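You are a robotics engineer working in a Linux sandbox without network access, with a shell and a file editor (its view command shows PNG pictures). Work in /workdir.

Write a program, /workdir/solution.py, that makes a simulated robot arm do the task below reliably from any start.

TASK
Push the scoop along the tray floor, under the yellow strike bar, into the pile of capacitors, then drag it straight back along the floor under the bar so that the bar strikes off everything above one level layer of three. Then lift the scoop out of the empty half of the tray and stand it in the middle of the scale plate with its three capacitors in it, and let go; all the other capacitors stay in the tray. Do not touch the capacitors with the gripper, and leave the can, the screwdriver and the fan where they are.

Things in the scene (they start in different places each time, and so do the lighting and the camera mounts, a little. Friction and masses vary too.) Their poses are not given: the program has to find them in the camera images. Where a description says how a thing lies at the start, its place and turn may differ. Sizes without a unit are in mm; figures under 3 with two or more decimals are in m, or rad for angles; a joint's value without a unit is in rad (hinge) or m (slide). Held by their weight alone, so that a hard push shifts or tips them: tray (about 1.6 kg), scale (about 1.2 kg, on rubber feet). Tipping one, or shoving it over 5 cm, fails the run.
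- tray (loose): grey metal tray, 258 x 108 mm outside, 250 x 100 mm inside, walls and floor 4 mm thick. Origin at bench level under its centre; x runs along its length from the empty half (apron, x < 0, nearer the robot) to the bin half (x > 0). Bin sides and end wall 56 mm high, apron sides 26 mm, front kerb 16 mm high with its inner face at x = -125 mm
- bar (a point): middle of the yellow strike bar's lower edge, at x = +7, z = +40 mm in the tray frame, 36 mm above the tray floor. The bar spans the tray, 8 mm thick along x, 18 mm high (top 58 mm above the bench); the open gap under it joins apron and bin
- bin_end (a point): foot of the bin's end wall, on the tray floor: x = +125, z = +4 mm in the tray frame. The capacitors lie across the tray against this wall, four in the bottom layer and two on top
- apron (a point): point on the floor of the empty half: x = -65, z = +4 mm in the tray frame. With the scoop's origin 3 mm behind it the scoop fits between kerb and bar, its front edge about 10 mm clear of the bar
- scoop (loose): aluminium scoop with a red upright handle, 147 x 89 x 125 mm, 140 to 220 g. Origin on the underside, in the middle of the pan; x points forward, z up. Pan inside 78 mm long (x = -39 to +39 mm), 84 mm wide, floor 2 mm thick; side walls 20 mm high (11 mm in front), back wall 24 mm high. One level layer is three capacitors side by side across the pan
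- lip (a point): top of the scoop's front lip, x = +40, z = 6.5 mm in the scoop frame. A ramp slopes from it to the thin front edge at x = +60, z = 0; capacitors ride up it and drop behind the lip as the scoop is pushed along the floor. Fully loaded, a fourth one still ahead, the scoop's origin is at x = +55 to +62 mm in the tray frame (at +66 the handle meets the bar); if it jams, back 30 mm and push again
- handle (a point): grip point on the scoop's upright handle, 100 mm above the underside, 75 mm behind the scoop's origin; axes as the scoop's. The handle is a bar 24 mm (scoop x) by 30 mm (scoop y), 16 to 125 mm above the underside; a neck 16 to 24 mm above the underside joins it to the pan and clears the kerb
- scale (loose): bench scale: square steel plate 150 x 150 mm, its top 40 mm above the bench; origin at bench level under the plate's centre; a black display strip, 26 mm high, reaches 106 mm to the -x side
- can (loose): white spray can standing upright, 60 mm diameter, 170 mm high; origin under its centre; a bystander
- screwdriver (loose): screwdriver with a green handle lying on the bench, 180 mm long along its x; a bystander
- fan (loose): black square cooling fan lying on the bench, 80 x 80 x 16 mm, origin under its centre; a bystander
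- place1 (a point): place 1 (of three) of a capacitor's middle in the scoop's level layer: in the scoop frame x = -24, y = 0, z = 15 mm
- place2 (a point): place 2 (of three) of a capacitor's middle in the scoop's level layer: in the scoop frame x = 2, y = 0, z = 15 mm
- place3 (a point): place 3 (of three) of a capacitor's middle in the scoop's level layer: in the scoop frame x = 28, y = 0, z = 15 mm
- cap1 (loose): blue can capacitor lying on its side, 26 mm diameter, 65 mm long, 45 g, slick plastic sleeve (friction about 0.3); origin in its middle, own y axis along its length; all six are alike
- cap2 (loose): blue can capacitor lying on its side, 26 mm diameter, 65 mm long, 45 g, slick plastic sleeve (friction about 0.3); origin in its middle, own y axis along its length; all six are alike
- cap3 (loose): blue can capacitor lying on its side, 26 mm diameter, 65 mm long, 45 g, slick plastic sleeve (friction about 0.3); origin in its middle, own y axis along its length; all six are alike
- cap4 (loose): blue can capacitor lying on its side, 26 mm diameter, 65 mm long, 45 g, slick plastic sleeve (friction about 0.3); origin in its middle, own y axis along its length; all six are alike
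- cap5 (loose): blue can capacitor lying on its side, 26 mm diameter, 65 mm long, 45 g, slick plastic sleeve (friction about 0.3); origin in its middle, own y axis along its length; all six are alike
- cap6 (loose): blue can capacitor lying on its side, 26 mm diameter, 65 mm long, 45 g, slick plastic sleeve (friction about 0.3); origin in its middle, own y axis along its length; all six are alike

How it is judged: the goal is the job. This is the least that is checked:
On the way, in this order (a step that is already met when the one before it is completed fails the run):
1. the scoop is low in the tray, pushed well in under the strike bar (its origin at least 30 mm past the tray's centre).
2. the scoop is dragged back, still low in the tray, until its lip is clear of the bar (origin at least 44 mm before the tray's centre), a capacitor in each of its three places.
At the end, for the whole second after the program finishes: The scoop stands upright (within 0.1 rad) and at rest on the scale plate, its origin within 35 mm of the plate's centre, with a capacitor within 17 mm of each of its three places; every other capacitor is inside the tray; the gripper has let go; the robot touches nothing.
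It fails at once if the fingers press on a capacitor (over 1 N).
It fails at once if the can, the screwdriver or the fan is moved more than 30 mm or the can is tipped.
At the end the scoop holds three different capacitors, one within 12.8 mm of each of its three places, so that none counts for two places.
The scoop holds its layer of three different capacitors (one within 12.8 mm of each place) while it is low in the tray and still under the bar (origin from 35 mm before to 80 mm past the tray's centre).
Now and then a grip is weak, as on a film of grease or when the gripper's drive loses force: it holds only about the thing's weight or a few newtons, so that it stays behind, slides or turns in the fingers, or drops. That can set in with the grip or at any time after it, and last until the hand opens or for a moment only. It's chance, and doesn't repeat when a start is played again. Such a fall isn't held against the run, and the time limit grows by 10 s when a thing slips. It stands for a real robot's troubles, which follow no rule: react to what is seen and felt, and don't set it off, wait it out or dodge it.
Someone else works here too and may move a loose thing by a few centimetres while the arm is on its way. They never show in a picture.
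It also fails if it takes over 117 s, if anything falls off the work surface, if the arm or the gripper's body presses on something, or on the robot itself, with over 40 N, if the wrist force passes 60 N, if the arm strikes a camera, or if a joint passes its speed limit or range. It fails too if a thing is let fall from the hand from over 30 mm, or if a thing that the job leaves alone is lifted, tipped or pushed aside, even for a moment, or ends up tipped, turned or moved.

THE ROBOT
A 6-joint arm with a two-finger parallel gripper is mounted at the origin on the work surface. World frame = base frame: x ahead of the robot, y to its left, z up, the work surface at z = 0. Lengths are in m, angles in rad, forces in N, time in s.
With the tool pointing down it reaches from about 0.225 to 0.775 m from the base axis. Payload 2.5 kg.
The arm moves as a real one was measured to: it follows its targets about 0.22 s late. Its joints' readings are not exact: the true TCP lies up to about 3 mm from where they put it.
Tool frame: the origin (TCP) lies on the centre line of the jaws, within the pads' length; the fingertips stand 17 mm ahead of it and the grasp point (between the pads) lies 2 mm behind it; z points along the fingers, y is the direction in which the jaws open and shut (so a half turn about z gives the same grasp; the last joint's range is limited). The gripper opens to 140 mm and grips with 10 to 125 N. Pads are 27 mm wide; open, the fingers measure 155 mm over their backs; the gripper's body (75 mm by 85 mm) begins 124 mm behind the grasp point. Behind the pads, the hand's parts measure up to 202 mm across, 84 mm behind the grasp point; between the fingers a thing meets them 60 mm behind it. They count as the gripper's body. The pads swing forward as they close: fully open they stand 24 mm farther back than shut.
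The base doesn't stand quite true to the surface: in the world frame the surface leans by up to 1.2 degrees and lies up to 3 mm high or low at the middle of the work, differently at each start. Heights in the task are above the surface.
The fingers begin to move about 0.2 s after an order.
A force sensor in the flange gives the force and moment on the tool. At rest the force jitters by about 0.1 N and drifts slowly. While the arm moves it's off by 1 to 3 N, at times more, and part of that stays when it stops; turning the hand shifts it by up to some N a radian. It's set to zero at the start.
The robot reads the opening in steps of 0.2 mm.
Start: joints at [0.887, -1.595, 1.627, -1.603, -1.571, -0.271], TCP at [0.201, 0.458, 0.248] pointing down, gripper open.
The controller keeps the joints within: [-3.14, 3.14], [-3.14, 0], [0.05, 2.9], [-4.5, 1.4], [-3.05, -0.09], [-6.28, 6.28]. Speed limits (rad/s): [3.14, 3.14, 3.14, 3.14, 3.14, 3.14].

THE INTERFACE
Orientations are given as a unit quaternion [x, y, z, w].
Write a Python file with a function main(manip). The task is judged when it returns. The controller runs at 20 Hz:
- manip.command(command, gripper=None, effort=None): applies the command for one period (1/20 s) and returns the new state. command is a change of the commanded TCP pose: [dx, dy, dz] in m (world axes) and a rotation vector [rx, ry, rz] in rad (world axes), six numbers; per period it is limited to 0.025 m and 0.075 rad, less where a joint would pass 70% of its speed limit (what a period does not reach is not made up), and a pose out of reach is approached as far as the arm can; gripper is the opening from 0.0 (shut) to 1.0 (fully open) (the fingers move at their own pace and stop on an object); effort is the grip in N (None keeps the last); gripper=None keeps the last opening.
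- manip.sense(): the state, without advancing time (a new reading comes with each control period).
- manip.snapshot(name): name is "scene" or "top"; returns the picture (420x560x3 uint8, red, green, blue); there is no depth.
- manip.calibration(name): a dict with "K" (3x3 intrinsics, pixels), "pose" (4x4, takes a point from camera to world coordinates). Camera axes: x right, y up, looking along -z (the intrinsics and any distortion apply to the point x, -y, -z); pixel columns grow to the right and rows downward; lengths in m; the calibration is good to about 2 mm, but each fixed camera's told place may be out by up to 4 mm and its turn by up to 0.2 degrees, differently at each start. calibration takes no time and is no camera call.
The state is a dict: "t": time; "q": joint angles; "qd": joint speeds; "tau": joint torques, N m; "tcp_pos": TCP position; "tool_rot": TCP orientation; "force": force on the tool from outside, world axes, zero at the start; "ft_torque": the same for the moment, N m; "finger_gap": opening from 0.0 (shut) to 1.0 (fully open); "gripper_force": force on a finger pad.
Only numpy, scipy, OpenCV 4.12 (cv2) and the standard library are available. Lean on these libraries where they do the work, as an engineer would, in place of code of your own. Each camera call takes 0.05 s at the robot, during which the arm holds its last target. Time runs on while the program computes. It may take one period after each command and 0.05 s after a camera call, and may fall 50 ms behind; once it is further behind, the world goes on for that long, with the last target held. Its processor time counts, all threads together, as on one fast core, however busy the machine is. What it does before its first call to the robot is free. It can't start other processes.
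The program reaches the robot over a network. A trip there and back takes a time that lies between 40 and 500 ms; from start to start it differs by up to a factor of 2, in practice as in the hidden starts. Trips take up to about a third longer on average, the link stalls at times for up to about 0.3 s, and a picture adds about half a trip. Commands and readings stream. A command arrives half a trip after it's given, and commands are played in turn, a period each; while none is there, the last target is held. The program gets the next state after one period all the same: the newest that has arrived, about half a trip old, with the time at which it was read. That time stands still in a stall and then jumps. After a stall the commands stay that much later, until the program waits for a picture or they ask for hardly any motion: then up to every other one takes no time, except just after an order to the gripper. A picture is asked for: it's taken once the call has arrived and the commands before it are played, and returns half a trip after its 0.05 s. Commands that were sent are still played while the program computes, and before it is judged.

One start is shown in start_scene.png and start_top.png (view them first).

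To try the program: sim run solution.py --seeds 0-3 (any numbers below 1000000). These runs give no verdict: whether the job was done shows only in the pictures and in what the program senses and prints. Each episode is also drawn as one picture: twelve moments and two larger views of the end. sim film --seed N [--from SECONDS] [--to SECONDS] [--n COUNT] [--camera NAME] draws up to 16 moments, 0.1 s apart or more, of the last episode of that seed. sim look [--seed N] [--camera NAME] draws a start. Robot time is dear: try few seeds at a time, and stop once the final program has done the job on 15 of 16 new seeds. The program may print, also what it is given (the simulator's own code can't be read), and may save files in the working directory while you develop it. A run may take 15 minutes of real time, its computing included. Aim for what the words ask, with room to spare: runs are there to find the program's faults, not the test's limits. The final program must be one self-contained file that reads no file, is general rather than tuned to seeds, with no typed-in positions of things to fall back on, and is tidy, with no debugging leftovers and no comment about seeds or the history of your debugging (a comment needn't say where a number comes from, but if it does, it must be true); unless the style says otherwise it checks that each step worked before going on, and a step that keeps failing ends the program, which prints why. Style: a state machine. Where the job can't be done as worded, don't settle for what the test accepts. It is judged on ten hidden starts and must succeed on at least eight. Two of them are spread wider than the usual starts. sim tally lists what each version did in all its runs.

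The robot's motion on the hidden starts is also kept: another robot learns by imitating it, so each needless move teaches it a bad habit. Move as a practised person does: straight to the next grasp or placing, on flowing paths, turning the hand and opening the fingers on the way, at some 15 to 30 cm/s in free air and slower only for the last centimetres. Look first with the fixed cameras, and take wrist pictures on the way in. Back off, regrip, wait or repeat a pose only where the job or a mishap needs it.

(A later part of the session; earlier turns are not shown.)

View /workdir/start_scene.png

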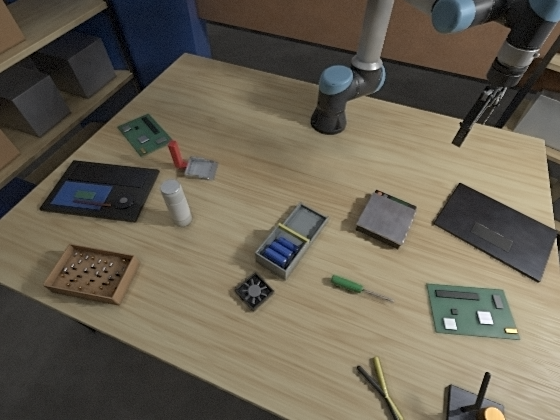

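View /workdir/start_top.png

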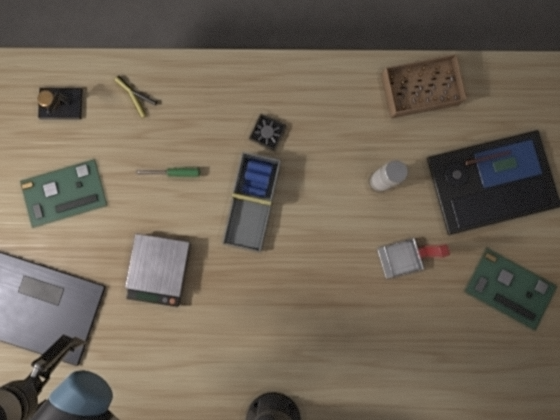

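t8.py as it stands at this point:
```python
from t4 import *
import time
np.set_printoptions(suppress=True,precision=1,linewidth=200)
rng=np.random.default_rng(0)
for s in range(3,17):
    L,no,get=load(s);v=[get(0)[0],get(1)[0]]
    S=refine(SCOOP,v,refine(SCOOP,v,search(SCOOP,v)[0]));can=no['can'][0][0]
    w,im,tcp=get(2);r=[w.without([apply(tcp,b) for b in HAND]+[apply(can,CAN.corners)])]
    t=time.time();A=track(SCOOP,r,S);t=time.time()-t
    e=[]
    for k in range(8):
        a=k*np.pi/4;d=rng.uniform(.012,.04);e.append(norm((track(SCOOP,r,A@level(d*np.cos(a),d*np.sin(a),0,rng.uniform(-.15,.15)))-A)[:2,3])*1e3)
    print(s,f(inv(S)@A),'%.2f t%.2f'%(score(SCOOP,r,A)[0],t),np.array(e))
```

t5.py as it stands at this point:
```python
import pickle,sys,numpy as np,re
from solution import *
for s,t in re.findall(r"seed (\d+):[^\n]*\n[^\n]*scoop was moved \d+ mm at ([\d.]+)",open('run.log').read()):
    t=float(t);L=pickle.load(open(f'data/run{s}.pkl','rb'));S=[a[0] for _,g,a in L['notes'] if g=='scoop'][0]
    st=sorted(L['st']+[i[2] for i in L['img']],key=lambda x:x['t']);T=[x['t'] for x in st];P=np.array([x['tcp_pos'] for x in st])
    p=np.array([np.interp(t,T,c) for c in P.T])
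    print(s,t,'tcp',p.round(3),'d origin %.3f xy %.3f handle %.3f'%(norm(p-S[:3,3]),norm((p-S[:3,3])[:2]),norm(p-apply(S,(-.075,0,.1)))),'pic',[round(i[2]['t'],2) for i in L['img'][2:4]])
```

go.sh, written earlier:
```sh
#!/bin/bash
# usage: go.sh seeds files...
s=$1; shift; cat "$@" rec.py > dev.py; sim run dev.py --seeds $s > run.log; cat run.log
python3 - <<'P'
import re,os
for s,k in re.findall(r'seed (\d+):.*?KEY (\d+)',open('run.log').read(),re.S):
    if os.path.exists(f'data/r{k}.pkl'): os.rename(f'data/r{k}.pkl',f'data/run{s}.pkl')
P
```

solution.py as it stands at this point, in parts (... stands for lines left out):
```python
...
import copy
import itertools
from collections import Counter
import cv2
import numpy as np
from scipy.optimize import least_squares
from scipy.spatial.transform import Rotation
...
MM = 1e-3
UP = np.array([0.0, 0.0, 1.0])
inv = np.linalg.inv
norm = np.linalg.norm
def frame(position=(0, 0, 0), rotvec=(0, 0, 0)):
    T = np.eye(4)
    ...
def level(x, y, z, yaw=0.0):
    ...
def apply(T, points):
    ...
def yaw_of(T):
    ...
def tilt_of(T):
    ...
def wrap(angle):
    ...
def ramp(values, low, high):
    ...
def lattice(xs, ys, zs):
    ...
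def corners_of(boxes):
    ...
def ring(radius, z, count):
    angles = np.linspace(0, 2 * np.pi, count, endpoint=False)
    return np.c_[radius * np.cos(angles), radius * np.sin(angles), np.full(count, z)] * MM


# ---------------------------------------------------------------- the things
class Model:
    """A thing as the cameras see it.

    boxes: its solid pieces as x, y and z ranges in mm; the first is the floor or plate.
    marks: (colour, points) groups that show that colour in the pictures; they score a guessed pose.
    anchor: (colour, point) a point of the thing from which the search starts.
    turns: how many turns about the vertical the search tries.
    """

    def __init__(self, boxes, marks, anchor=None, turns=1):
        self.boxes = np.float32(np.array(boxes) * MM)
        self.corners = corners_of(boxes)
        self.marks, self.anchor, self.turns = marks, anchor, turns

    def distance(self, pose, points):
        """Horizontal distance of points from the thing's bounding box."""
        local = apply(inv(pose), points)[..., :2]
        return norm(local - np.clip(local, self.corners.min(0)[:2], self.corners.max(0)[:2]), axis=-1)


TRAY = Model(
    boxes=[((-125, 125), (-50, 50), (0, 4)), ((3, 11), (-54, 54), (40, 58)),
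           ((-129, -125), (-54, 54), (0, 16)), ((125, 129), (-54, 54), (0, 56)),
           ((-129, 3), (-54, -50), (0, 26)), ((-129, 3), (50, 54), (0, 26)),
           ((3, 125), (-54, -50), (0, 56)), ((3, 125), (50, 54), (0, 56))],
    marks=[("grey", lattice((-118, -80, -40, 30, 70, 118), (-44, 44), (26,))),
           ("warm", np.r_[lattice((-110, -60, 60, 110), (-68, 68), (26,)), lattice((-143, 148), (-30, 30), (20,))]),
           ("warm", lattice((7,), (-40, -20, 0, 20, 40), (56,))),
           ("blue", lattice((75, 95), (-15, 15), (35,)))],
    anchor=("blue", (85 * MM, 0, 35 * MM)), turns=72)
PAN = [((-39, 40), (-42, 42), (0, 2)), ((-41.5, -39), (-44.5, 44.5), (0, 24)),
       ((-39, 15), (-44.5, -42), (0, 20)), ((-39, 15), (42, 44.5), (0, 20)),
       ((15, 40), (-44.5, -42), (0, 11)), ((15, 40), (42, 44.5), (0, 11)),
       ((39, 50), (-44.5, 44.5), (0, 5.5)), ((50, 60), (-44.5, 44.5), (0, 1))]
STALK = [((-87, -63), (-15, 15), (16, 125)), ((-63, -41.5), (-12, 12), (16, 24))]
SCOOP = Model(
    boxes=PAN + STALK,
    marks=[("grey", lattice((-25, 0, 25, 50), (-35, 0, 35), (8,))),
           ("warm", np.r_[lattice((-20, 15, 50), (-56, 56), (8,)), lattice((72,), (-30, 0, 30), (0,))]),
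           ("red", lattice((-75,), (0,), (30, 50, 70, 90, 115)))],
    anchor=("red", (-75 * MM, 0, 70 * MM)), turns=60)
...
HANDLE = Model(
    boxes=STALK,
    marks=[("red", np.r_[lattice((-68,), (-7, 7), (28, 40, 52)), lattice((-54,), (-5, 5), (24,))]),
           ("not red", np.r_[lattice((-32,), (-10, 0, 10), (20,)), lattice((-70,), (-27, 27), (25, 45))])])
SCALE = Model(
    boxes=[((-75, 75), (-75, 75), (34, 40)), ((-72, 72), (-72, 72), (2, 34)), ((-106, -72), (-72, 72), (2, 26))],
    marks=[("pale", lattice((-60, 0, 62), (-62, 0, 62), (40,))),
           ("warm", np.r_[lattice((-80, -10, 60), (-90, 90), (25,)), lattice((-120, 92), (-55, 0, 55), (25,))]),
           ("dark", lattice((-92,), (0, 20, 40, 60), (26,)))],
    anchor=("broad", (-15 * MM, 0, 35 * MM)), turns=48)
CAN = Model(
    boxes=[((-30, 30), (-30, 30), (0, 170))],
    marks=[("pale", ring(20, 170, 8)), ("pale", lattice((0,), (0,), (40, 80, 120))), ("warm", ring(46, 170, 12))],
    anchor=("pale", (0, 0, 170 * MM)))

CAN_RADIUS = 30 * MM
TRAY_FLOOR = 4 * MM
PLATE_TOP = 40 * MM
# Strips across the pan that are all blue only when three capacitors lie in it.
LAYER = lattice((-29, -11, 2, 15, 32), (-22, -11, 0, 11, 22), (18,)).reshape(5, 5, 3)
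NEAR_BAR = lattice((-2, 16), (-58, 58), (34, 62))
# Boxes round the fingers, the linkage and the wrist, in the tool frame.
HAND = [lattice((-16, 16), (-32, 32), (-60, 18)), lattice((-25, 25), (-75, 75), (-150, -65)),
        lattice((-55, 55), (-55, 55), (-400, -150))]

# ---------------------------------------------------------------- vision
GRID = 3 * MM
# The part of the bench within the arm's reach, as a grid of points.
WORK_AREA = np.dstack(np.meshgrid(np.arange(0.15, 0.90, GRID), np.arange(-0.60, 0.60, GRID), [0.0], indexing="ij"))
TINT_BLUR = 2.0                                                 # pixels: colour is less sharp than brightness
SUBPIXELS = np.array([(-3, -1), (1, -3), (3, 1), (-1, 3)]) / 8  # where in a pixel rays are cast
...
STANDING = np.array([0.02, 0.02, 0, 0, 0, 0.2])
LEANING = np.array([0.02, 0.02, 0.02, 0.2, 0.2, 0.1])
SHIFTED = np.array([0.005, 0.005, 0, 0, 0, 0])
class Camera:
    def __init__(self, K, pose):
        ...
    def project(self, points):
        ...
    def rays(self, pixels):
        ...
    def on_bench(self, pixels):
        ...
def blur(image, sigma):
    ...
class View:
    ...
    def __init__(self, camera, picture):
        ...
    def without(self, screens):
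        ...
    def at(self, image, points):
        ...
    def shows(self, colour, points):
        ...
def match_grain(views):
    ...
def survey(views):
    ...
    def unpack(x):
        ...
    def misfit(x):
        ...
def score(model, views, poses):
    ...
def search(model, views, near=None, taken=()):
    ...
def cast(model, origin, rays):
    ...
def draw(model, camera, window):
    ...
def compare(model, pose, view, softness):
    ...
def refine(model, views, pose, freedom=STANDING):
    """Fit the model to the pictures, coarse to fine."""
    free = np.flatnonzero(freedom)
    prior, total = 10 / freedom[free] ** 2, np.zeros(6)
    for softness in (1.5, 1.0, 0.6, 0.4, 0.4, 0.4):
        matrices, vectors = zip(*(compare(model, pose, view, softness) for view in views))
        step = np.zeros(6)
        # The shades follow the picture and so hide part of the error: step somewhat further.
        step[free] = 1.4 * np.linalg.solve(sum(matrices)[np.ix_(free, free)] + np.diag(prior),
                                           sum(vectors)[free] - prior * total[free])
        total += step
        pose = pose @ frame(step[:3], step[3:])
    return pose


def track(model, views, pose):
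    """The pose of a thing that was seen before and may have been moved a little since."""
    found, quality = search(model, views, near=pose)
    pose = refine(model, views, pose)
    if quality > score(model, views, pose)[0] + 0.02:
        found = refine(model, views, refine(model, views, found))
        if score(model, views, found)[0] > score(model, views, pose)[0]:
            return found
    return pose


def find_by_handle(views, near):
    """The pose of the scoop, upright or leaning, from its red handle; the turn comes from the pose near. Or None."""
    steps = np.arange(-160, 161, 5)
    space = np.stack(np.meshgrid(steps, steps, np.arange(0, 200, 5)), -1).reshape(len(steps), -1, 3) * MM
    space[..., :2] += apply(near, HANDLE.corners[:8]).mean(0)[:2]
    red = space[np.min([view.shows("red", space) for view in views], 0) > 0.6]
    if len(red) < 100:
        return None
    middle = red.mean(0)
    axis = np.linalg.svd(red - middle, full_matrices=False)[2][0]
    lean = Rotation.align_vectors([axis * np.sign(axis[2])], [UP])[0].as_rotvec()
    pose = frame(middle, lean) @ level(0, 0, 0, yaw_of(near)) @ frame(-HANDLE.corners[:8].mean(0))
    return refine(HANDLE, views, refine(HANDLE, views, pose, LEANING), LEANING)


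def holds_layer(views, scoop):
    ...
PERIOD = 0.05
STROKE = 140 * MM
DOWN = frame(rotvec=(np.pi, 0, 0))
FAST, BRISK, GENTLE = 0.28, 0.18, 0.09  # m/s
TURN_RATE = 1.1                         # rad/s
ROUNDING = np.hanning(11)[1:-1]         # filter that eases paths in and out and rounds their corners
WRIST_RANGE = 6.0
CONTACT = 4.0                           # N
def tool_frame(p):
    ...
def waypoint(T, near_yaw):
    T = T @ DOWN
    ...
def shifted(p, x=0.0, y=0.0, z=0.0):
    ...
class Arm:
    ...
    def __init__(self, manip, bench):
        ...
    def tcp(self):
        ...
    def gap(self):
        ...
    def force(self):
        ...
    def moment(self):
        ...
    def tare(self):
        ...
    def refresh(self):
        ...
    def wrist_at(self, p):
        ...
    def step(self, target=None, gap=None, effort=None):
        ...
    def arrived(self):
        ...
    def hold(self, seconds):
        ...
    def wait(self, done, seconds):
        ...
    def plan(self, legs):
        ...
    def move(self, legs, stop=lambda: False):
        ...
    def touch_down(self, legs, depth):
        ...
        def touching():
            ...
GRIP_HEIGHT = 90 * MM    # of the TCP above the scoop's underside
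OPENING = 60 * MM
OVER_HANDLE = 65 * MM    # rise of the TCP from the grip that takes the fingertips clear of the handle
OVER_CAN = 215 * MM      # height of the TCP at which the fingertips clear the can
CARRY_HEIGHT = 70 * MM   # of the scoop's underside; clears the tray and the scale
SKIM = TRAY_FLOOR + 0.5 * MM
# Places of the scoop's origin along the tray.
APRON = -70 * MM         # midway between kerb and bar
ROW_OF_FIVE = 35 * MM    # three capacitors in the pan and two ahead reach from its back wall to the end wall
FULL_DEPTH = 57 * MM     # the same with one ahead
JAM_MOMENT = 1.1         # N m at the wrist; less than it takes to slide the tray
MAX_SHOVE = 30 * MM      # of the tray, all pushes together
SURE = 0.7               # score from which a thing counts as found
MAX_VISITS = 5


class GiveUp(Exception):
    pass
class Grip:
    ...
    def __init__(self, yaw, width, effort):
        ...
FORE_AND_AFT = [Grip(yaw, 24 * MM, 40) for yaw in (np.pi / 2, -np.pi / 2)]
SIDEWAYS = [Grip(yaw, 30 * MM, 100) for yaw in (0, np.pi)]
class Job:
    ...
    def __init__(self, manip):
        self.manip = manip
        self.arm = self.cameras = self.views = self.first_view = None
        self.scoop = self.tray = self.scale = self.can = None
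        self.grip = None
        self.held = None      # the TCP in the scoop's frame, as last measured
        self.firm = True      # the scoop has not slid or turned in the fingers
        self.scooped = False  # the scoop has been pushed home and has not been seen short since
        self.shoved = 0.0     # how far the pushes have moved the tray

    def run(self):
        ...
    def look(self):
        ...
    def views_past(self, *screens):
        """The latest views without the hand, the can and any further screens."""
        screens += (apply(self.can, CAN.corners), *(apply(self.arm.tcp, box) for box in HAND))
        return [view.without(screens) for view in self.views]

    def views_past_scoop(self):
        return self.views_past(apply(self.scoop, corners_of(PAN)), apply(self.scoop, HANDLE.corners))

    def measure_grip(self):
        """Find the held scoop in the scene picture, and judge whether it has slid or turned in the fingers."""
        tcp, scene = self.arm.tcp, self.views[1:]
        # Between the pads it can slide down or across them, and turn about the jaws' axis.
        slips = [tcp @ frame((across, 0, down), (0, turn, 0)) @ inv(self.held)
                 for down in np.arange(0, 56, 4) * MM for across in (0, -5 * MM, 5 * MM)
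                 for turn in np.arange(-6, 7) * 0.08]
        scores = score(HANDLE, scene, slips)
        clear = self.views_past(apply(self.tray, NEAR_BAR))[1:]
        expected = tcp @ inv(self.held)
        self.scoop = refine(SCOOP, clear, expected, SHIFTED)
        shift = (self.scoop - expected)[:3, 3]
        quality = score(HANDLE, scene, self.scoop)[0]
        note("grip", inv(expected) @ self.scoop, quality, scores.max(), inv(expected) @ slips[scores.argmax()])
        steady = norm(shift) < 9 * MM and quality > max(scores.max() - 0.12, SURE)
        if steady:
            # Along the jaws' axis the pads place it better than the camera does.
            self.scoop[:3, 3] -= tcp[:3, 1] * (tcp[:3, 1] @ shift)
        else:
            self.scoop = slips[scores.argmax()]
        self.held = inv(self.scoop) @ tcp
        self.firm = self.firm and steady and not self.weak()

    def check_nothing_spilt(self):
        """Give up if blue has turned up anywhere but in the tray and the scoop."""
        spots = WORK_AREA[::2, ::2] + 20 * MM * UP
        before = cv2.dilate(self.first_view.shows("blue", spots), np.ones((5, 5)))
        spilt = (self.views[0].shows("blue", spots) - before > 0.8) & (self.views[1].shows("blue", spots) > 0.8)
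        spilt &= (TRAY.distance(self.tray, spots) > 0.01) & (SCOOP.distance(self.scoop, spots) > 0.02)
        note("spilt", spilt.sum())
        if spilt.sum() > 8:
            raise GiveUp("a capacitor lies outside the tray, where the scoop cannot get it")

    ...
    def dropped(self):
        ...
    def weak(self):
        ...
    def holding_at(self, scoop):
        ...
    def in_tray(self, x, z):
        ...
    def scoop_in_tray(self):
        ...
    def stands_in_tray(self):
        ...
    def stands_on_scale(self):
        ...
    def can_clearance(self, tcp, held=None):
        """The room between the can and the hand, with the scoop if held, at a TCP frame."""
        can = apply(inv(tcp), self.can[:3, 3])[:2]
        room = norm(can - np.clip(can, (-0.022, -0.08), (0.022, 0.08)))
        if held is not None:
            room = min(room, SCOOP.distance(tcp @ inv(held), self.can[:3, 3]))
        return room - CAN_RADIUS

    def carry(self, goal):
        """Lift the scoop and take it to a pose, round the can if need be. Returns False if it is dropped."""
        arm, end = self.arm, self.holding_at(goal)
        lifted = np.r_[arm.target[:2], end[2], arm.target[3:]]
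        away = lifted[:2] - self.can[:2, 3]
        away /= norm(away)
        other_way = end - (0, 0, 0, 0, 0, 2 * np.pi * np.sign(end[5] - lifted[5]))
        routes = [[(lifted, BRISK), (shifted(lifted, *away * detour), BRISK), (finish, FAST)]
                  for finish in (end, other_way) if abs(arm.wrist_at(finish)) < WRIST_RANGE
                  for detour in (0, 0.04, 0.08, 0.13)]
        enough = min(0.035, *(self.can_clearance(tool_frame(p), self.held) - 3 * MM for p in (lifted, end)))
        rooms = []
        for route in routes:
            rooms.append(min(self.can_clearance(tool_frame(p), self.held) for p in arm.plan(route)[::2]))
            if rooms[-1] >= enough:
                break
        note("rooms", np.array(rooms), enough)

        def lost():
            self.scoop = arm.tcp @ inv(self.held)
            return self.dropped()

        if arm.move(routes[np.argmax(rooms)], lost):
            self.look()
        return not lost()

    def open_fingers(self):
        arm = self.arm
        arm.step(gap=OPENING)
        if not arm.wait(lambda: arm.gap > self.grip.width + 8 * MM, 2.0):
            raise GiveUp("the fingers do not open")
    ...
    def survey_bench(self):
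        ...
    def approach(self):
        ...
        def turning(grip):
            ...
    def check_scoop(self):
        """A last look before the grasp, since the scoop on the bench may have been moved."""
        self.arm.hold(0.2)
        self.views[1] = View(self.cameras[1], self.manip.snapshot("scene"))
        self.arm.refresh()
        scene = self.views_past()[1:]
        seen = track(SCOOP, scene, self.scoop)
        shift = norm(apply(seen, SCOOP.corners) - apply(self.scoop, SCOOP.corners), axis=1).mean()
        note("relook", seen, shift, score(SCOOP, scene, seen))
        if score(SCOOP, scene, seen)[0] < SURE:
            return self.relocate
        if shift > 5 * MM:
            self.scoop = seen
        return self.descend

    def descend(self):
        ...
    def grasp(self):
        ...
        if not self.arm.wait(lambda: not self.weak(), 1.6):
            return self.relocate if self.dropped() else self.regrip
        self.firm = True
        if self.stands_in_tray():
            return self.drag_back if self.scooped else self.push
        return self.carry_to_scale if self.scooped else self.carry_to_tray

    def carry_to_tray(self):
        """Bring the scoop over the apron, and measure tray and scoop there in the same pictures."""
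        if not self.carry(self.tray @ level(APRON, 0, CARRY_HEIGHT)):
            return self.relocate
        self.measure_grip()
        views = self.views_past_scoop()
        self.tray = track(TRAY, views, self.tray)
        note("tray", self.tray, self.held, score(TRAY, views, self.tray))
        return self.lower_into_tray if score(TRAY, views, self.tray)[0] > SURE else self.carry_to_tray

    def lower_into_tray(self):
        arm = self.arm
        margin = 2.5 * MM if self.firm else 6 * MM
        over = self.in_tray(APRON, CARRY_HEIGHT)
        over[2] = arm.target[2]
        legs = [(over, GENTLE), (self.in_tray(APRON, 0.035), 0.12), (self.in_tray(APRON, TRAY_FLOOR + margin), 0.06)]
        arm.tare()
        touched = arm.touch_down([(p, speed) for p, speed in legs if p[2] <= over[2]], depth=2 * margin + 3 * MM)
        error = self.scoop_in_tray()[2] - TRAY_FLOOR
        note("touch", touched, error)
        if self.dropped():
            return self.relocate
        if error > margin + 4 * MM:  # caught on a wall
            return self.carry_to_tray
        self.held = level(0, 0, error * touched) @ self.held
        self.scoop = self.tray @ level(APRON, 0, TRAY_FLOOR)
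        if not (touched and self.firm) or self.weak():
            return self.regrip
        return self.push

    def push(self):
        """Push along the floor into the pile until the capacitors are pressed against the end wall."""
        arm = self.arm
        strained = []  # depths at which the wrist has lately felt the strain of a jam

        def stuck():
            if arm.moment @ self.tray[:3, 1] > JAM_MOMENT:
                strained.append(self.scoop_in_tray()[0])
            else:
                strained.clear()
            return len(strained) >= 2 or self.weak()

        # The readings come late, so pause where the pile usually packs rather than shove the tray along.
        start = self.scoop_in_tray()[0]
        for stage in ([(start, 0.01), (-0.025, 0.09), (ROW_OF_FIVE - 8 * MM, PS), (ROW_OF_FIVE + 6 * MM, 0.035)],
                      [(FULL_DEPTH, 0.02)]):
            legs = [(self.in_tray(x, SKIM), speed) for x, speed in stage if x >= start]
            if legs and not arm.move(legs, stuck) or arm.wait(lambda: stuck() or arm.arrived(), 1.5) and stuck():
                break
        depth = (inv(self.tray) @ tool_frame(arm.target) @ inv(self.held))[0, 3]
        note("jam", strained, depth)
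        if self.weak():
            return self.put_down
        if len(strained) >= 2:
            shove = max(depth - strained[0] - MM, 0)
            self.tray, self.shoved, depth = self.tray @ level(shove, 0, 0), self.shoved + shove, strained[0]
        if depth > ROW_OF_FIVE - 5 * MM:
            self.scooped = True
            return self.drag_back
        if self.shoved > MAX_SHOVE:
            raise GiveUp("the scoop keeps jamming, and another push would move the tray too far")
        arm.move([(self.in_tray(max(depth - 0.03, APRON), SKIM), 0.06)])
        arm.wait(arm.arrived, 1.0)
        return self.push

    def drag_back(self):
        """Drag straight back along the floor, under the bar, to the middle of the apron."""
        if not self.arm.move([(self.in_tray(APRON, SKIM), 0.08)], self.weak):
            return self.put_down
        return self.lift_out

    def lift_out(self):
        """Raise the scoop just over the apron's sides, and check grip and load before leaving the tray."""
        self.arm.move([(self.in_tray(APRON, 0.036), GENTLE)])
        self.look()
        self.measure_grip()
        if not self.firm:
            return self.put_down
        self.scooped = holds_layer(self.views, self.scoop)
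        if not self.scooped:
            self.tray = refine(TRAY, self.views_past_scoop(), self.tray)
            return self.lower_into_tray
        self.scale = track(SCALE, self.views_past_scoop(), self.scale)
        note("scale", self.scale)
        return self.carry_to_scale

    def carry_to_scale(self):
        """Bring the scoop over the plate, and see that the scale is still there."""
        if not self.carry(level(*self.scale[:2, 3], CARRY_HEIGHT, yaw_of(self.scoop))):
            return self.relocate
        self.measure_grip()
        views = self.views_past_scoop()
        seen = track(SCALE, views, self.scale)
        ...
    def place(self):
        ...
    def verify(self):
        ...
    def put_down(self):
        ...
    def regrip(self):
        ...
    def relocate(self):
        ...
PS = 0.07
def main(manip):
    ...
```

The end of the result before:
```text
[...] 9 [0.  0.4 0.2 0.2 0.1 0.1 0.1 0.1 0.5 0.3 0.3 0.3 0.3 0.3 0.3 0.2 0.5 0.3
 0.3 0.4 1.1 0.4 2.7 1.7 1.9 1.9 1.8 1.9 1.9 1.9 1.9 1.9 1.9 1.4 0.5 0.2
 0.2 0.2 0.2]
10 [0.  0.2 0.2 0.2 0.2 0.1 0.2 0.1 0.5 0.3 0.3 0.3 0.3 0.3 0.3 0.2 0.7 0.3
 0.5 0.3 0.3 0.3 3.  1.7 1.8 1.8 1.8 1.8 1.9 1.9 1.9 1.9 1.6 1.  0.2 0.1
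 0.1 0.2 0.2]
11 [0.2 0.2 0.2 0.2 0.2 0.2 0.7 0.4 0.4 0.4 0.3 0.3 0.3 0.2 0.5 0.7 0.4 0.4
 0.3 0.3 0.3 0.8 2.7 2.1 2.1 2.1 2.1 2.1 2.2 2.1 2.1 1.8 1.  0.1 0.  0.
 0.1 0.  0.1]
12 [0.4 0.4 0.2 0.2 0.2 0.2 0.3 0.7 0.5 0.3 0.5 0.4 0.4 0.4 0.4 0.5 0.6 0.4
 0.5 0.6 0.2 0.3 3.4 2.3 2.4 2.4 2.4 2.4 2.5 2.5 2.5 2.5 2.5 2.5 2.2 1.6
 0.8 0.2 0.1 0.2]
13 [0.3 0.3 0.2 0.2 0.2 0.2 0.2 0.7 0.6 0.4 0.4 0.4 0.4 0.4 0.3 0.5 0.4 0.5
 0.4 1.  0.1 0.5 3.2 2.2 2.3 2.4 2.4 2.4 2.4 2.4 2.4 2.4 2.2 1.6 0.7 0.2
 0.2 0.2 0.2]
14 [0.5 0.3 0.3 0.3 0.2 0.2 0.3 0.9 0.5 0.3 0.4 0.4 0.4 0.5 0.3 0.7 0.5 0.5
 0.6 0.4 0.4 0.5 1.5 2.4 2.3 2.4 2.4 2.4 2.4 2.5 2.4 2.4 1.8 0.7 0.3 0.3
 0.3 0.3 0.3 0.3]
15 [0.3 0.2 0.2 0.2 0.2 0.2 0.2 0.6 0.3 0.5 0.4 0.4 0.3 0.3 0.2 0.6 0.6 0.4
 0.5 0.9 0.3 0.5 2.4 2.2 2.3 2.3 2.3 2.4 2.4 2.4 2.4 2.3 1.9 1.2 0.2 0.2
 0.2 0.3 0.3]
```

```bash
cd /workdir; python3 - <<'E'
s=open('solution.py').read()
def rep(a,b):
    global s
    assert a in s,a
    s=s.replace(a,b)
rep("lattice((72,), (-30, 0, 30), (0,))]),","lattice((72,), (-30, 0, 30), (0,)),\n                          lattice((-53,), (-40, -30, 30, 40), (20,))]),")
rep("for softness in (1.5, 1.0, 0.6, 0.4, 0.4, 0.4):\n","for softness in [1.5, 1.0, 0.6] + [0.4] * 11:\n")
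rep("        pose = pose @ frame(step[:3], step[3:])\n","        pose = pose @ frame(step[:3], step[3:])\n        if softness < 0.5 and norm(step[:3]) + 0.06 * norm(step[3:]) < 0.15 * MM:\n            break\n")
rep("refine(model, views, refine(model, views, found))","refine(model, views, found)")
rep("refine(HANDLE, views, refine(HANDLE, views, pose, LEANING), LEANING)","refine(HANDLE, views, pose, LEANING)")
rep("NEAR_BAR = lattice((-2, 16), (-58, 58), (34, 62))\n","ROUND_CAN = np.r_[ring(40, 0, 12), ring(40, 175, 12)]\n")
rep("apply(self.can, CAN.corners)","apply(self.can, ROUND_CAN)")
a=s.index("    def measure_grip");b=s.index("    def check_nothing_spilt")
s=s[:a]+'''    def check_grip(self):
        """Find the handle's foot in the scene picture, and judge whether it has slid or turned in the fingers."""
        tcp, scene = self.arm.tcp, self.views[1:]
        # Between the pads it can slide down or across them, and turn about the jaws' axis.
        slips = np.array(list(itertools.product(np.arange(-8, 9, 4) * MM, np.arange(0, 56, 3) * MM,
                                                np.arange(-7, 8) * 0.07)))
        poses = [tcp @ frame((across, 0, down), (0, turn, 0)) @ inv(self.held) for across, down, turn in slips]
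        scores = score(HANDLE, scene, poses)
        slight = (slips[:, 1] < 7 * MM) & (np.abs(slips[:, 2]) < 0.01)
        steady = scores[slight].max() > max(scores.max() - 0.05, SURE)
        note("grip", scores[slight].max(), scores.max(), slips[scores.argmax()])
        self.scoop = tcp @ inv(self.held) if steady else poses[scores.argmax()]
        self.held = inv(self.scoop) @ tcp
        self.firm = self.firm and steady and not self.weak()

'''+s[b:]
rep("self.measure_grip()","self.check_grip()")
rep('''        if arm.move(routes[np.argmax(rooms)], lost):
            self.look()
''','''        if arm.move(routes[np.argmax(rooms)], lost):
            arm.hold(settle)
            self.look()
''')
rep("def carry(self, goal):","def carry(self, goal, settle=0.0):")
rep("Lift the scoop and take it to a pose, round the can if need be. Returns False if it is dropped.","Lift the scoop, take it to a pose, round the can if need be, and look. Returns False if it is dropped.")
a=s.index("    def carry_to_tray");b=s.index("    def drag_back")
s=s[:a]+'''    def carry_to_tray(self):
        """Bring the scoop alongside the apron, where both cameras see it against the wood, and measure both."""
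        side = -np.sign((inv(self.tray) @ self.scale)[1, 3])
        stop = max((self.tray @ level(APRON - back, side * aside, CARRY_HEIGHT)
                    for back, aside in ((0, 0.125), (0.04, 0.125), (0.04, 0.06))),
                   key=lambda pose: min(SCOOP.distance(pose, self.can[:3, 3]) - CAN_RADIUS, 0.035))
        if not self.carry(stop, settle=0.35):
            return self.relocate
        self.check_grip()
        expected = self.scoop
        self.scoop = refine(SCOOP, self.views_past(), expected, SHIFTED if self.firm else LEANING)
        note("inhand", inv(expected) @ self.scoop, *[inv(expected) @ refine(SCOOP, [v], expected, SHIFTED) for v in self.views_past()])
        self.held = inv(self.scoop) @ self.arm.tcp
        views = self.views_past_scoop()
        self.tray = track(TRAY, views, self.tray)
        note("tray", self.tray, self.held, score(TRAY, views, self.tray))
        return self.lower_into_tray if score(TRAY, views, self.tray)[0] > SURE else self.carry_to_tray

    def lower_into_tray(self):
        """Swing in over the apron and come down until the floor is felt."""
        arm = self.arm
        margin = 2.5 * MM if self.firm else 5 * MM
        legs = [(self.in_tray(APRON, TRAY_FLOOR + margin), 0.07)]
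        if abs(self.scoop_in_tray()[1]) > 0.02:
            legs = [(self.in_tray(APRON, CARRY_HEIGHT), BRISK), (self.in_tray(APRON, 0.03), 0.12)] + legs
        arm.tare()
        touched = arm.touch_down(legs, depth=2 * margin + 3 * MM)
        self.scoop = arm.tcp @ inv(self.held)
        error = self.scoop_in_tray()[2] - TRAY_FLOOR
        note("touch", touched, error)
        if self.dropped():
            return self.relocate
        if error > margin + 4 * MM:  # caught on a wall
            return self.carry_to_tray
        self.scoop = self.tray @ level(APRON, 0, TRAY_FLOOR)
        if not (touched and self.firm) or self.weak():
            return self.regrip
        self.held = level(0, 0, error) @ self.held
        return self.push

    def push(self):
        """Push along the floor into the pile until the capacitors are packed against the end wall."""
        arm, start = self.arm, self.scoop_in_tray()[0]
        strained = []  # the depths of the latest unbroken run of readings that show the strain of a jam

        def jammed():
            depth = self.scoop_in_tray()[0]
            if depth > start + 5 * MM and arm.moment @ self.tray[:3, 1] > JAM_MOMENT:
                strained.append(depth)
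            else:
                strained.clear()
            return len(strained) >= 3 or self.weak()

        # The readings come late, so stop just past where the pile should pack, rather than shove the tray along,
        # and only go on to the full depth if it has not packed there.
        for stage in ([(start, 0.01), (-0.025, 0.09), (self.packs_at - 5 * MM, 0.055), (self.packs_at + 7 * MM, 0.035)],
                      [(FULL_DEPTH, 0.02)]):
            legs = [(self.in_tray(x, SKIM), speed) for x, speed in stage if x >= start]
            if arm.move(legs, jammed):
                arm.wait(lambda: jammed() or arm.arrived() and not strained, 1.5)
            if len(strained) >= 3 or self.weak():
                break
        if self.weak():
            return self.put_down
        reached = (inv(self.tray) @ tool_frame(arm.target) @ inv(self.held))[0, 3]
        note("jam", np.array(strained), reached)
        if not strained or strained[0] > ROW_OF_FIVE - 8 * MM:
            self.tray = self.tray @ level(reached - strained[0] - MM if strained else 0, 0, 0)
            self.scooped = True
            return self.drag_back
        self.packs_at = strained[0]
        return self.back_off

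    def back_off(self):
        """The push jammed short: back 30 mm, see how far the tray has gone, and push again."""
        print("The scoop has jammed.")
        self.arm.move([(self.in_tray(max(self.packs_at - 0.03, APRON), SKIM), 0.06)])
        self.look()
        self.scoop = self.arm.tcp @ inv(self.held)
        tray = track(TRAY, self.views_past_scoop()[1:], self.tray)
        self.shoved += norm((tray - self.tray)[:2, 3])
        self.tray = tray
        note("shoved", tray, self.shoved)
        if self.shoved > MAX_SHOVE:
            raise GiveUp("the scoop keeps jamming, and another push would move the tray too far")
        return self.push

'''+s[b:]
rep("        self.shoved = 0.0     # how far the pushes have moved the tray\n","        self.shoved = 0.0     # how far jams have moved the tray\n        self.packs_at = ROW_OF_FIVE\n")
rep("JAM_MOMENT = 1.1 ","JAM_MOMENT = 1.2 ");rep("PS = 0.07\n\n\n","");rep("MAX_SHOVE = 30","MAX_SHOVE = 36")
rep("if shift > 5 * MM","if shift > 6 * MM")
open('solution.py','w').write(s)
E
OMP_NUM_THREADS=1 python3 t8.py;  ./go.sh 16-23 solution.py | grep -v -e STATE -e KEY -e bench -e drawn -e printed -e rooms -e spilt -e layer; python3 t5.py
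```

```text
3 [-5.0 -23.2 0.0 | 0.0 0.0 0.9] 0.88 t0.08 [0.5 0.1 0.3 0.  4.6 3.9 5.8 0.1]
4 [0.1 -0.4 0.0 | 0.0 0.0 0.4] 0.97 t0.04 [5.  0.2 0.  0.  0.1 0.9 0.  0. ]
5 [-2.1 -1.2 0.0 | 0.0 0.0 -0.3] 0.99 t0.02 [0.1 0.1 0.1 0.1 0.1 0.1 0.1 0.1]
6 [-2.6 0.2 0.0 | 0.0 0.0 -0.6] 0.87 t0.02 [0.  0.1 0.1 0.3 0.1 0.1 0.1 0.1]
7 [-2.3 0.3 0.0 | 0.0 0.0 -0.2] 0.94 t0.04 [0.1 0.1 0.  0.  0.1 0.1 0.2 0.1]
8 [-9.5 -5.8 0.0 | 0.0 0.0 0.2] 0.84 t0.03 [0.7 1.3 0.4 0.3 0.1 0.4 0.2 0.2]
9 [-9.0 20.3 0.0 | 0.0 0.0 0.1] 0.97 t0.04 [0.  0.  0.  0.  0.  0.1 0.  0. ]
10 [-2.1 -1.5 0.0 | 0.0 0.0 -1.3] 0.89 t0.07 [0.2 0.1 0.1 0.1 0.1 0.2 0.1 0.2]
11 [-0.1 -0.3 0.0 | 0.0 0.0 1.1] 0.99 t0.03 [0.2 0.3 0.1 0.1 0.1 0.  0.2 0.2]
12 [0.4 -0.4 0.0 | 0.0 0.0 -0.9] 0.93 t0.06 [0.2 0.3 0.3 0.4 0.  0.2 0.2 0.2]
13 [28.9 -12.8 0.0 | 0.0 0.0 -1.2] 0.87 t0.11 [0.3 0.4 0.3 0.4 0.3 0.1 0.4 0.4]
14 [3.0 1.6 0.0 | 0.0 0.0 1.4] 0.94 t0.02 [0.1 0.  0.1 0.1 0.1 0.1 0.1 0.1]
15 [0.3 0.8 0.0 | 0.0 0.0 -1.5] 0.87 t0.02 [0.  0.1 0.1 0.  1.2 0.  0.1 0.1]
16 [17.6 9.0 0.0 | 0.0 0.0 0.0] 0.99 t0.05 [0.3 0.1 0.  0.  0.5 0.3 0.3 0.3]
seed 16: ran (28.98 s, 0.88 s of it while the program computed)
  peaks (forces smoothed over 0.04 s; joint_speed as a share of its limit): {'wrist_N': 19.32, 'joint_speed': 0.36}; upsets: ['scoop was moved 20 mm at 3.1 s']
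    1.17 scoop [547.7 243.8 0.0 | 0.0 0.0 -42.0] 0.9933
    1.23 tray [503.3 -22.6 0.0 | 0.0 0.0 -5.0] 0.9911
    1.23 scale [415.9 -348.3 0.0 | 0.0 0.0 22.5] 0.8733
    1.23 can [702.0 318.0 0.0 | 0.0 0.0 -180.0] 0.9519
    1.39 start [547.8 243.6 0.0 | 0.0 0.0 -37.9] [498.7 -17.0 0.0 | 0.0 0.0 -5.2]
    4.33 relook [567.2 239.8 0.0 | 0.0 0.0 -37.9] 0.0198 [0.9911]
    9.42 grip 0.9934 0.9934 [-0.004  0.003  0.07 ]
    9.53 inhand [-0.2 1.1 0.0 | -0.0 0.0 -0.0] [0.1 1.3 0.0 | -0.0 0.0 -0.0] [-0.6 1.0 0.0 | -0.0 0.0 -0.0]
    9.61 tray [498.7 -17.2 0.0 | 0.0 0.0 -5.2] [-74.8 -1.1 90.0 | 180.0 0.0 90.0] [0.98]
    12.66 touch True 0.0021
    15.36 jam [0.0366 0.0375 0.0387] 0.042
    19.14 grip 0.9934 0.9934 [0. 0. 0.]
    19.23 scale [414.2 -342.4 0.0 | 0.0 0.0 16.3]
    22.33 grip 0.946 0.9657 [ 0.008  0.006 -0.14 ]
    22.49 scale [414.4 -342.6 0.0 | 0.0 0.0 16.2] [0.7231] [0.7188]
    24.64 touch True [414.2 -342.4 41.8 | -0.0 0.0 -5.2]
    27.44 final [-8.3 1.6 41.8 | -0.0 0.0 -21.6] [0.9108]
    The scoop stands on the scale with three capacitors.
seed 17: ran (27.74 s, 0.78 s of it while the program computed)
  peaks (forces smoothed over 0.04 s; joint_speed as a share of its limit): {'wrist_N': 16.91, 'joint_speed': 0.48}
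    0.81 scoop [502.5 295.0 0.0 | 0.0 0.0 -120.0] 0.9411
    0.87 tray [503.3 -52.6 0.0 | 0.0 0.0 -5.0] 0.9845
    0.87 scale [434.9 -388.0 0.0 | 0.0 0.0 7.5] 0.9433
    0.87 can [696.0 306.0 0.0 | 0.0 0.0 -180.0] 0.8817
    0.99 start [506.3 294.5 0.0 | 0.0 0.0 -121.5] [504.3 -49.1 0.0 | 0.0 0.0 -4.6]
    3.79 relook [506.2 294.5 0.0 | 0.0 0.0 -120.3] 0.0012 [0.9374]
    9.25 grip 0.9881 0.9881 [-0.004  0.     0.   ]
    9.35 inhand [-3.0 1.7 0.0 | -0.0 0.0 -0.0] [-2.2 1.9 0.0 | -0.0 0.0 -0.0] [-3.5 1.6 0.0 | -0.0 0.0 -0.0]
    9.42 tray [504.2 -49.3 0.0 | 0.0 0.0 -4.5] [-72.0 -1.7 90.0 | 180.0 0.0 -90.0] [0.964]
    12.82 touch True 0.0
    15.37 jam [0.0347 0.036  0.0373] 0.042
    18.75 grip 0.9934 0.9934 [-0.008  0.003  0.14 ]
    18.88 scale [441.0 -385.2 0.0 | 0.0 0.0 5.8]
    21.57 grip 0.9804 0.9845 [-0.008  0.003  0.07 ]
    21.72 scale [441.6 -385.6 0.0 | 0.0 0.0 6.0] [0.8328] [0.8203]
    24.12 touch True [441.0 -385.2 40.1 | 0.0 -0.0 -4.5]
    26.32 final [-0.3 -2.6 40.1 | 0.0 -0.0 -10.3] [0.9144]
    The scoop stands on the scale with three capacitors.
seed 18: ran (30.71 s, 0.72 s of it while the program computed)
  peaks (forces smoothed over 0.04 s; joint_speed as a share of its limit): {'wrist_N': 14.3, 'joint_speed': 0.41}; upsets: ['scoop was moved 35 mm at 3.5 s']
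    1.04 scoop [477.5 221.5 0.0 | 0.0 0.0 -156.0] 0.9202
    1.09 tray [529.9 -86.0 0.0 | 0.0 0.0 -15.0] 0.9677
    1.09 scale [381.0 -372.0 0.0 | 0.0 0.0 0.0] 0.8816
    1.09 can [684.0 -294.0 0.0 | 0.0 0.0 -180.0] 0.9553
    1.26 start [474.1 219.5 0.0 | 0.0 0.0 -162.8] [529.1 -86.3 0.0 | 0.0 0.0 -14.4]
    4.48 relook [503.7 234.1 0.0 | 0.0 0.0 -161.6] 0.0331 [0.8482]
    10.94 grip 0.9831 0.9898 [-0.008  0.003  0.14 ]
    11.06 inhand [-1.2 -0.8 -0.0 | -0.0 0.0 -0.0] [-1.2 -0.8 0.0 | -0.0 0.0 -0.0] [-1.2 -0.8 0.0 | -0.0 0.0 -0.0]
    11.13 tray [529.0 -86.6 0.0 | 0.0 0.0 -14.3] [-73.8 0.8 90.0 | 180.0 0.0 -90.0] [0.965]
    14.73 touch True 0.0003
    17.33 jam [0.0351 0.0367 0.038 ] 0.042
    20.96 grip 0.989 0.9902 [-0.008  0.003  0.14 ]
    21.05 scale [384.9 -363.1 0.0 | 0.0 0.0 4.4]
    23.88 grip 0.9497 0.9533 [-0.008  0.006  0.07 ]
    23.95 scale [384.2 -363.4 0.0 | 0.0 0.0 4.4] [0.8301] [0.829]
    26.65 touch True [384.9 -363.1 40.1 | -0.0 -0.0 -14.3]
    29.24 final [0.4 -0.9 40.1 | -0.0 -0.0 -18.7] [0.8876]
    The scoop stands on the scale with three capacitors.
seed 19: ran (28.24 s, 0.68 s of it while the program computed)
  peaks (forces smoothed over 0.04 s; joint_speed as a share of its limit): {'wrist_N': 10.44, 'joint_speed': 0.34}
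    0.71 scoop [459.0 -342.0 0.0 | 0.0 0.0 -180.0] 0.913
    0.77 tray [577.9 -62.0 0.0 | 0.0 0.0 -15.0] 0.9623
    0.77 scale [482.9 326.0 0.0 | 0.0 0.0 7.5] 0.8567
    0.77 can [714.0 336.0 0.0 | 0.0 0.0 -180.0] 0.8432
    0.90 start [456.6 -340.6 0.0 | 0.0 0.0 -172.2] [578.9 -61.7 0.0 | 0.0 0.0 -15.0]
    5.38 relook [458.2 -343.8 0.0 | 0.0 0.0 -172.5] 0.0036 [0.8408]
    11.31 grip 0.9606 0.9879 [-0.008  0.    -0.07 ]
    11.42 inhand [-0.4 7.1 -0.0 | -0.0 0.0 -0.0] [-1.7 7.9 0.0 | -0.0 0.0 -0.0] [0.0 6.4 0.0 | -0.0 0.0 -0.0]
    11.49 tray [578.8 -61.6 0.0 | 0.0 0.0 -15.0] [-74.6 -7.1 90.0 | 180.0 0.0 -90.0] [0.9595]
    14.29 touch True 0.0013
    16.79 jam [0.0367 0.038  0.039 ] 0.042
    20.01 grip 0.993 0.9933 [-0.008  0.     0.07 ]
    20.09 scale [484.4 328.7 0.0 | 0.0 0.0 6.3]
    22.76 grip 0.9933 0.9934 [-0.004  0.003  0.14 ]
    22.82 scale [483.7 328.2 0.0 | 0.0 0.0 6.4] [0.7363] [0.731]
    24.77 touch True [484.4 328.7 41.3 | 0.0 -0.0 -15.0]
    26.84 final [-2.8 -0.2 41.3 | 0.0 -0.0 -21.3] [0.9934]
    The scoop stands on the scale with three capacitors.
seed 20: ran (36.03 s, 0.97 s of it while the program computed)
  peaks (forces smoothed over 0.04 s; joint_speed as a share of its limit): {'wrist_N': 13.33, 'joint_speed': 0.37}; upsets: ['scoop was moved 26 mm at 4.0 s']
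    0.94 scoop [415.0 -259.5 0.0 | 0.0 0.0 -150.0] 0.8733
    1.00 tray [527.0 -42.0 0.0 | 0.0 0.0 0.0] 0.9806
    1.00 scale [626.5 279.9 0.0 | 0.0 0.0 15.0] 0.951
    1.00 can [648.0 -276.0 0.0 | 0.0 0.0 -180.0] 0.9464
    1.12 start [417.9 -256.3 0.0 | 0.0 0.0 -146.7] [530.9 -40.9 0.0 | 0.0 0.0 0.8]
    5.33 relook [401.2 -254.9 0.0 | 0.0 0.0 -137.0] 0.0185 [0.6337]
    Looking for the scoop.
    8.60 found [390.8 -236.6 4.3 | 0.2 -1.6 -151.1]
    8.78 found [396.5 -241.0 0.0 | 0.0 0.0 -146.3] [530.9 -40.9 0.0 | 0.0 0.0 0.8] [627.3 278.2 0.0 | 0.0 0.0 7.0]
    11.48 relook [393.3 -244.2 0.0 | 0.0 0.0 -145.7] 0.0046 [0.8593]
    17.66 grip 0.9912 0.9928 [-0.008  0.     0.14 ]
    17.77 inhand [-2.9 -4.1 0.0 | -0.0 0.0 0.0] [-2.3 -3.0 -0.0 | -0.0 0.0 0.0] [-3.1 -4.5 -0.0 | -0.0 0.0 0.0]
    17.83 tray [530.8 -40.9 0.0 | 0.0 0.0 0.8] [-72.1 4.1 90.0 | 180.0 0.0 -90.0] [0.9748]
    20.88 touch True 0.0015
    23.43 jam [0.0347 0.0364 0.0375] 0.042
    26.95 grip 0.9931 0.9933 [-0.004  0.003  0.07 ]
    27.03 scale [627.2 278.2 0.0 | 0.0 0.0 7.0]
    29.95 grip 0.9916 0.9934 [-0.004  0.006  0.14 ]
    30.07 scale [627.6 277.2 0.0 | 0.0 0.0 7.1] [0.8131] [0.8019]
    32.12 touch True [627.4 278.3 41.7 | 0.0 -0.0 0.8]
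    34.58 final [-2.9 -1.4 41.7 | 0.0 -0.0 -6.3] [0.9934]
    The scoop stands on the scale with three capacitors.
seed 21: ran (29.4 s, 0.84 s of it while the program computed)
  peaks (forces smoothed over 0.04 s; joint_speed as a share of its limit): {'wrist_N': 12.24, 'joint_speed': 0.43}
    0.78 scoop [520.3 -315.8 0.0 | 0.0 0.0 138.0] 0.9495
    0.84 tray [535.9 106.0 0.0 | 0.0 0.0 -15.0] 0.9765
    0.84 scale [465.0 288.0 0.0 | 0.0 0.0 0.0] 0.8684
    0.84 can [678.0 270.0 0.0 | 0.0 0.0 -180.0] 0.8809
    1.03 start [519.1 -311.1 0.0 | 0.0 0.0 144.6] [539.8 107.1 0.0 | 0.0 0.0 -14.0]
    5.70 relook [518.7 -311.9 0.0 | 0.0 0.0 143.8] 0.0012 [0.8731]
    11.76 grip 0.9931 0.9934 [-0.008  0.006  0.07 ]
    11.89 inhand [-0.2 4.4 0.0 | -0.0 0.0 -0.0] [0.2 4.6 0.0 | -0.0 0.0 -0.0] [-0.3 4.3 0.0 | -0.0 0.0 -0.0]
    11.98 tray [539.9 107.3 0.0 | 0.0 0.0 -14.1] [-74.8 -4.4 90.0 | 180.0 0.0 -90.0] [0.9776]
    15.43 touch True -0.0004
    17.88 jam [0.0341 0.0352 0.0367] 0.042
    21.19 grip 0.9934 0.9934 [-0.008  0.     0.14 ]
    21.28 scale [469.2 293.0 0.0 | 0.0 0.0 -3.9]
    23.30 grip 0.9934 0.9934 [-0.004  0.006  0.07 ]
    23.43 scale [469.0 292.6 0.0 | 0.0 0.0 -3.8] [0.6736] [0.6978]
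    25.82 touch True [469.2 293.1 40.0 | 0.0 -0.0 -14.1]
    27.98 final [-3.4 -0.2 40.0 | 0.0 -0.0 -10.1] [0.9934]
    The scoop stands on the scale with three capacitors.
seed 22: ran (28.59 s, 0.74 s of it while the program computed)
  peaks (forces smoothed over 0.04 s; joint_speed as a share of its limit): {'wrist_N': 19.83, 'joint_speed': 0.3}
    1.03 scoop [549.0 300.0 0.0 | 0.0 0.0 0.0] 0.882
    1.08 tray [521.3 -13.4 0.0 | 0.0 0.0 5.0] 0.9727
    1.08 scale [458.9 -340.0 0.0 | 0.0 0.0 7.5] 0.967
    1.08 can [690.0 252.0 0.0 | 0.0 0.0 -180.0] 0.8622
    1.23 start [547.2 300.2 0.0 | 0.0 0.0 5.4] [519.6 -13.0 0.0 | 0.0 0.0 5.3]
    3.92 relook [547.2 299.8 0.0 | 0.0 0.0 5.8] 0.0005 [0.8156]
    8.91 grip 0.7446 0.7461 [-0.004  0.003  0.14 ]
    9.03 inhand [-1.0 2.0 -0.0 | 0.0 0.0 0.0] [-0.4 2.1 -0.0 | 0.0 0.0 0.0] [-1.8 1.9 0.0 | 0.0 0.0 0.0]
    9.08 tray [519.5 -12.8 0.0 | 0.0 0.0 5.2] [-74.0 -2.0 90.0 | 180.0 0.0 90.0] [0.9704]
    12.49 touch True 0.0009
    15.14 jam [0.0368 0.0375 0.0385] 0.042
    18.78 grip 0.8255 0.8263 [ 0.008  0.    -0.07 ]
    18.88 scale [460.2 -329.2 0.0 | 0.0 0.0 7.8]
    21.71 grip 0.9813 0.9813 [0.008 0.    0.   ]
    21.83 scale [460.4 -328.9 0.0 | 0.0 0.0 7.5] [0.8742] [0.8688]
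    24.49 touch True [460.2 -329.3 40.2 | -0.0 0.0 5.2]
    27.07 final [-2.6 1.2 40.2 | -0.0 0.0 -2.6] [0.9387]
    The scoop stands on the scale with three capacitors.
seed 23: ran (29.07 s, 0.82 s of it while the program computed)
  peaks (forces smoothed over 0.04 s; joint_speed as a share of its limit): {'wrist_N': 16.22, 'joint_speed': 0.37}; upsets: ['scoop was moved 27 mm at 4.2 s']
    0.78 scoop [573.6 -340.6 0.0 | 0.0 0.0 78.0] 0.9963
    0.83 tray [535.9 -50.0 0.0 | 0.0 0.0 -15.0] 0.9728
    0.83 scale [614.9 304.0 0.0 | 0.0 0.0 -7.5] 0.8856
    0.83 can [756.0 288.0 0.0 | 0.0 0.0 -180.0] 0.7755
    0.99 start [576.5 -339.3 0.0 | 0.0 0.0 77.7] [536.0 -44.1 0.0 | 0.0 0.0 -13.3]
    5.83 relook [598.6 -322.5 0.0 | 0.0 0.0 77.8] 0.0277 [0.9429]
    10.99 grip 0.9353 0.9422 [-0.008  0.     0.07 ]
    11.12 inhand [-1.8 -4.2 0.0 | -0.0 0.0 -0.0] [-1.4 -5.1 0.0 | -0.0 0.0 -0.0] [-2.2 -3.9 -0.0 | -0.0 0.0 -0.0]
    11.21 tray [536.0 -44.1 0.0 | 0.0 0.0 -13.4] [-73.2 4.2 90.0 | 180.0 0.0 -90.0] [0.9629]
    14.41 touch True 0.0007
    16.91 jam [0.0355 0.0365 0.0378] 0.042
    20.23 grip 0.9413 0.9483 [-0.008  0.003  0.07 ]
    20.32 scale [615.1 306.7 0.0 | 0.0 0.0 -9.1]
    23.04 grip 0.8963 0.9186 [ 0.004  0.009 -0.07 ]
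    23.18 scale [616.5 306.1 0.0 | 0.0 0.0 -8.8] [0.673] [0.6606]
    25.48 touch True [615.0 306.8 40.1 | 0.0 0.0 -13.3]
    27.65 final [-0.5 -0.1 40.1 | 0.0 0.0 -4.3] [0.9831]
    The scoop stands on the scale with three capacitors.
8 run
16 3.1 tcp [0.402 0.343 0.223] d origin 0.285 xy 0.176 handle 0.160 pic [4.24, 8.78]
18 3.5 tcp [0.486 0.278 0.22 ] d origin 0.228 xy 0.058 handle 0.137 pic [4.39, 10.37]
20 4.0 tcp [ 0.427 -0.084  0.224] d origin 0.285 xy 0.176 handle 0.193 pic [5.23, 8.03]
23 4.2 tcp [ 0.468 -0.188  0.228] d origin 0.294 xy 0.185 handle 0.275 pic [5.76, 10.59]
```

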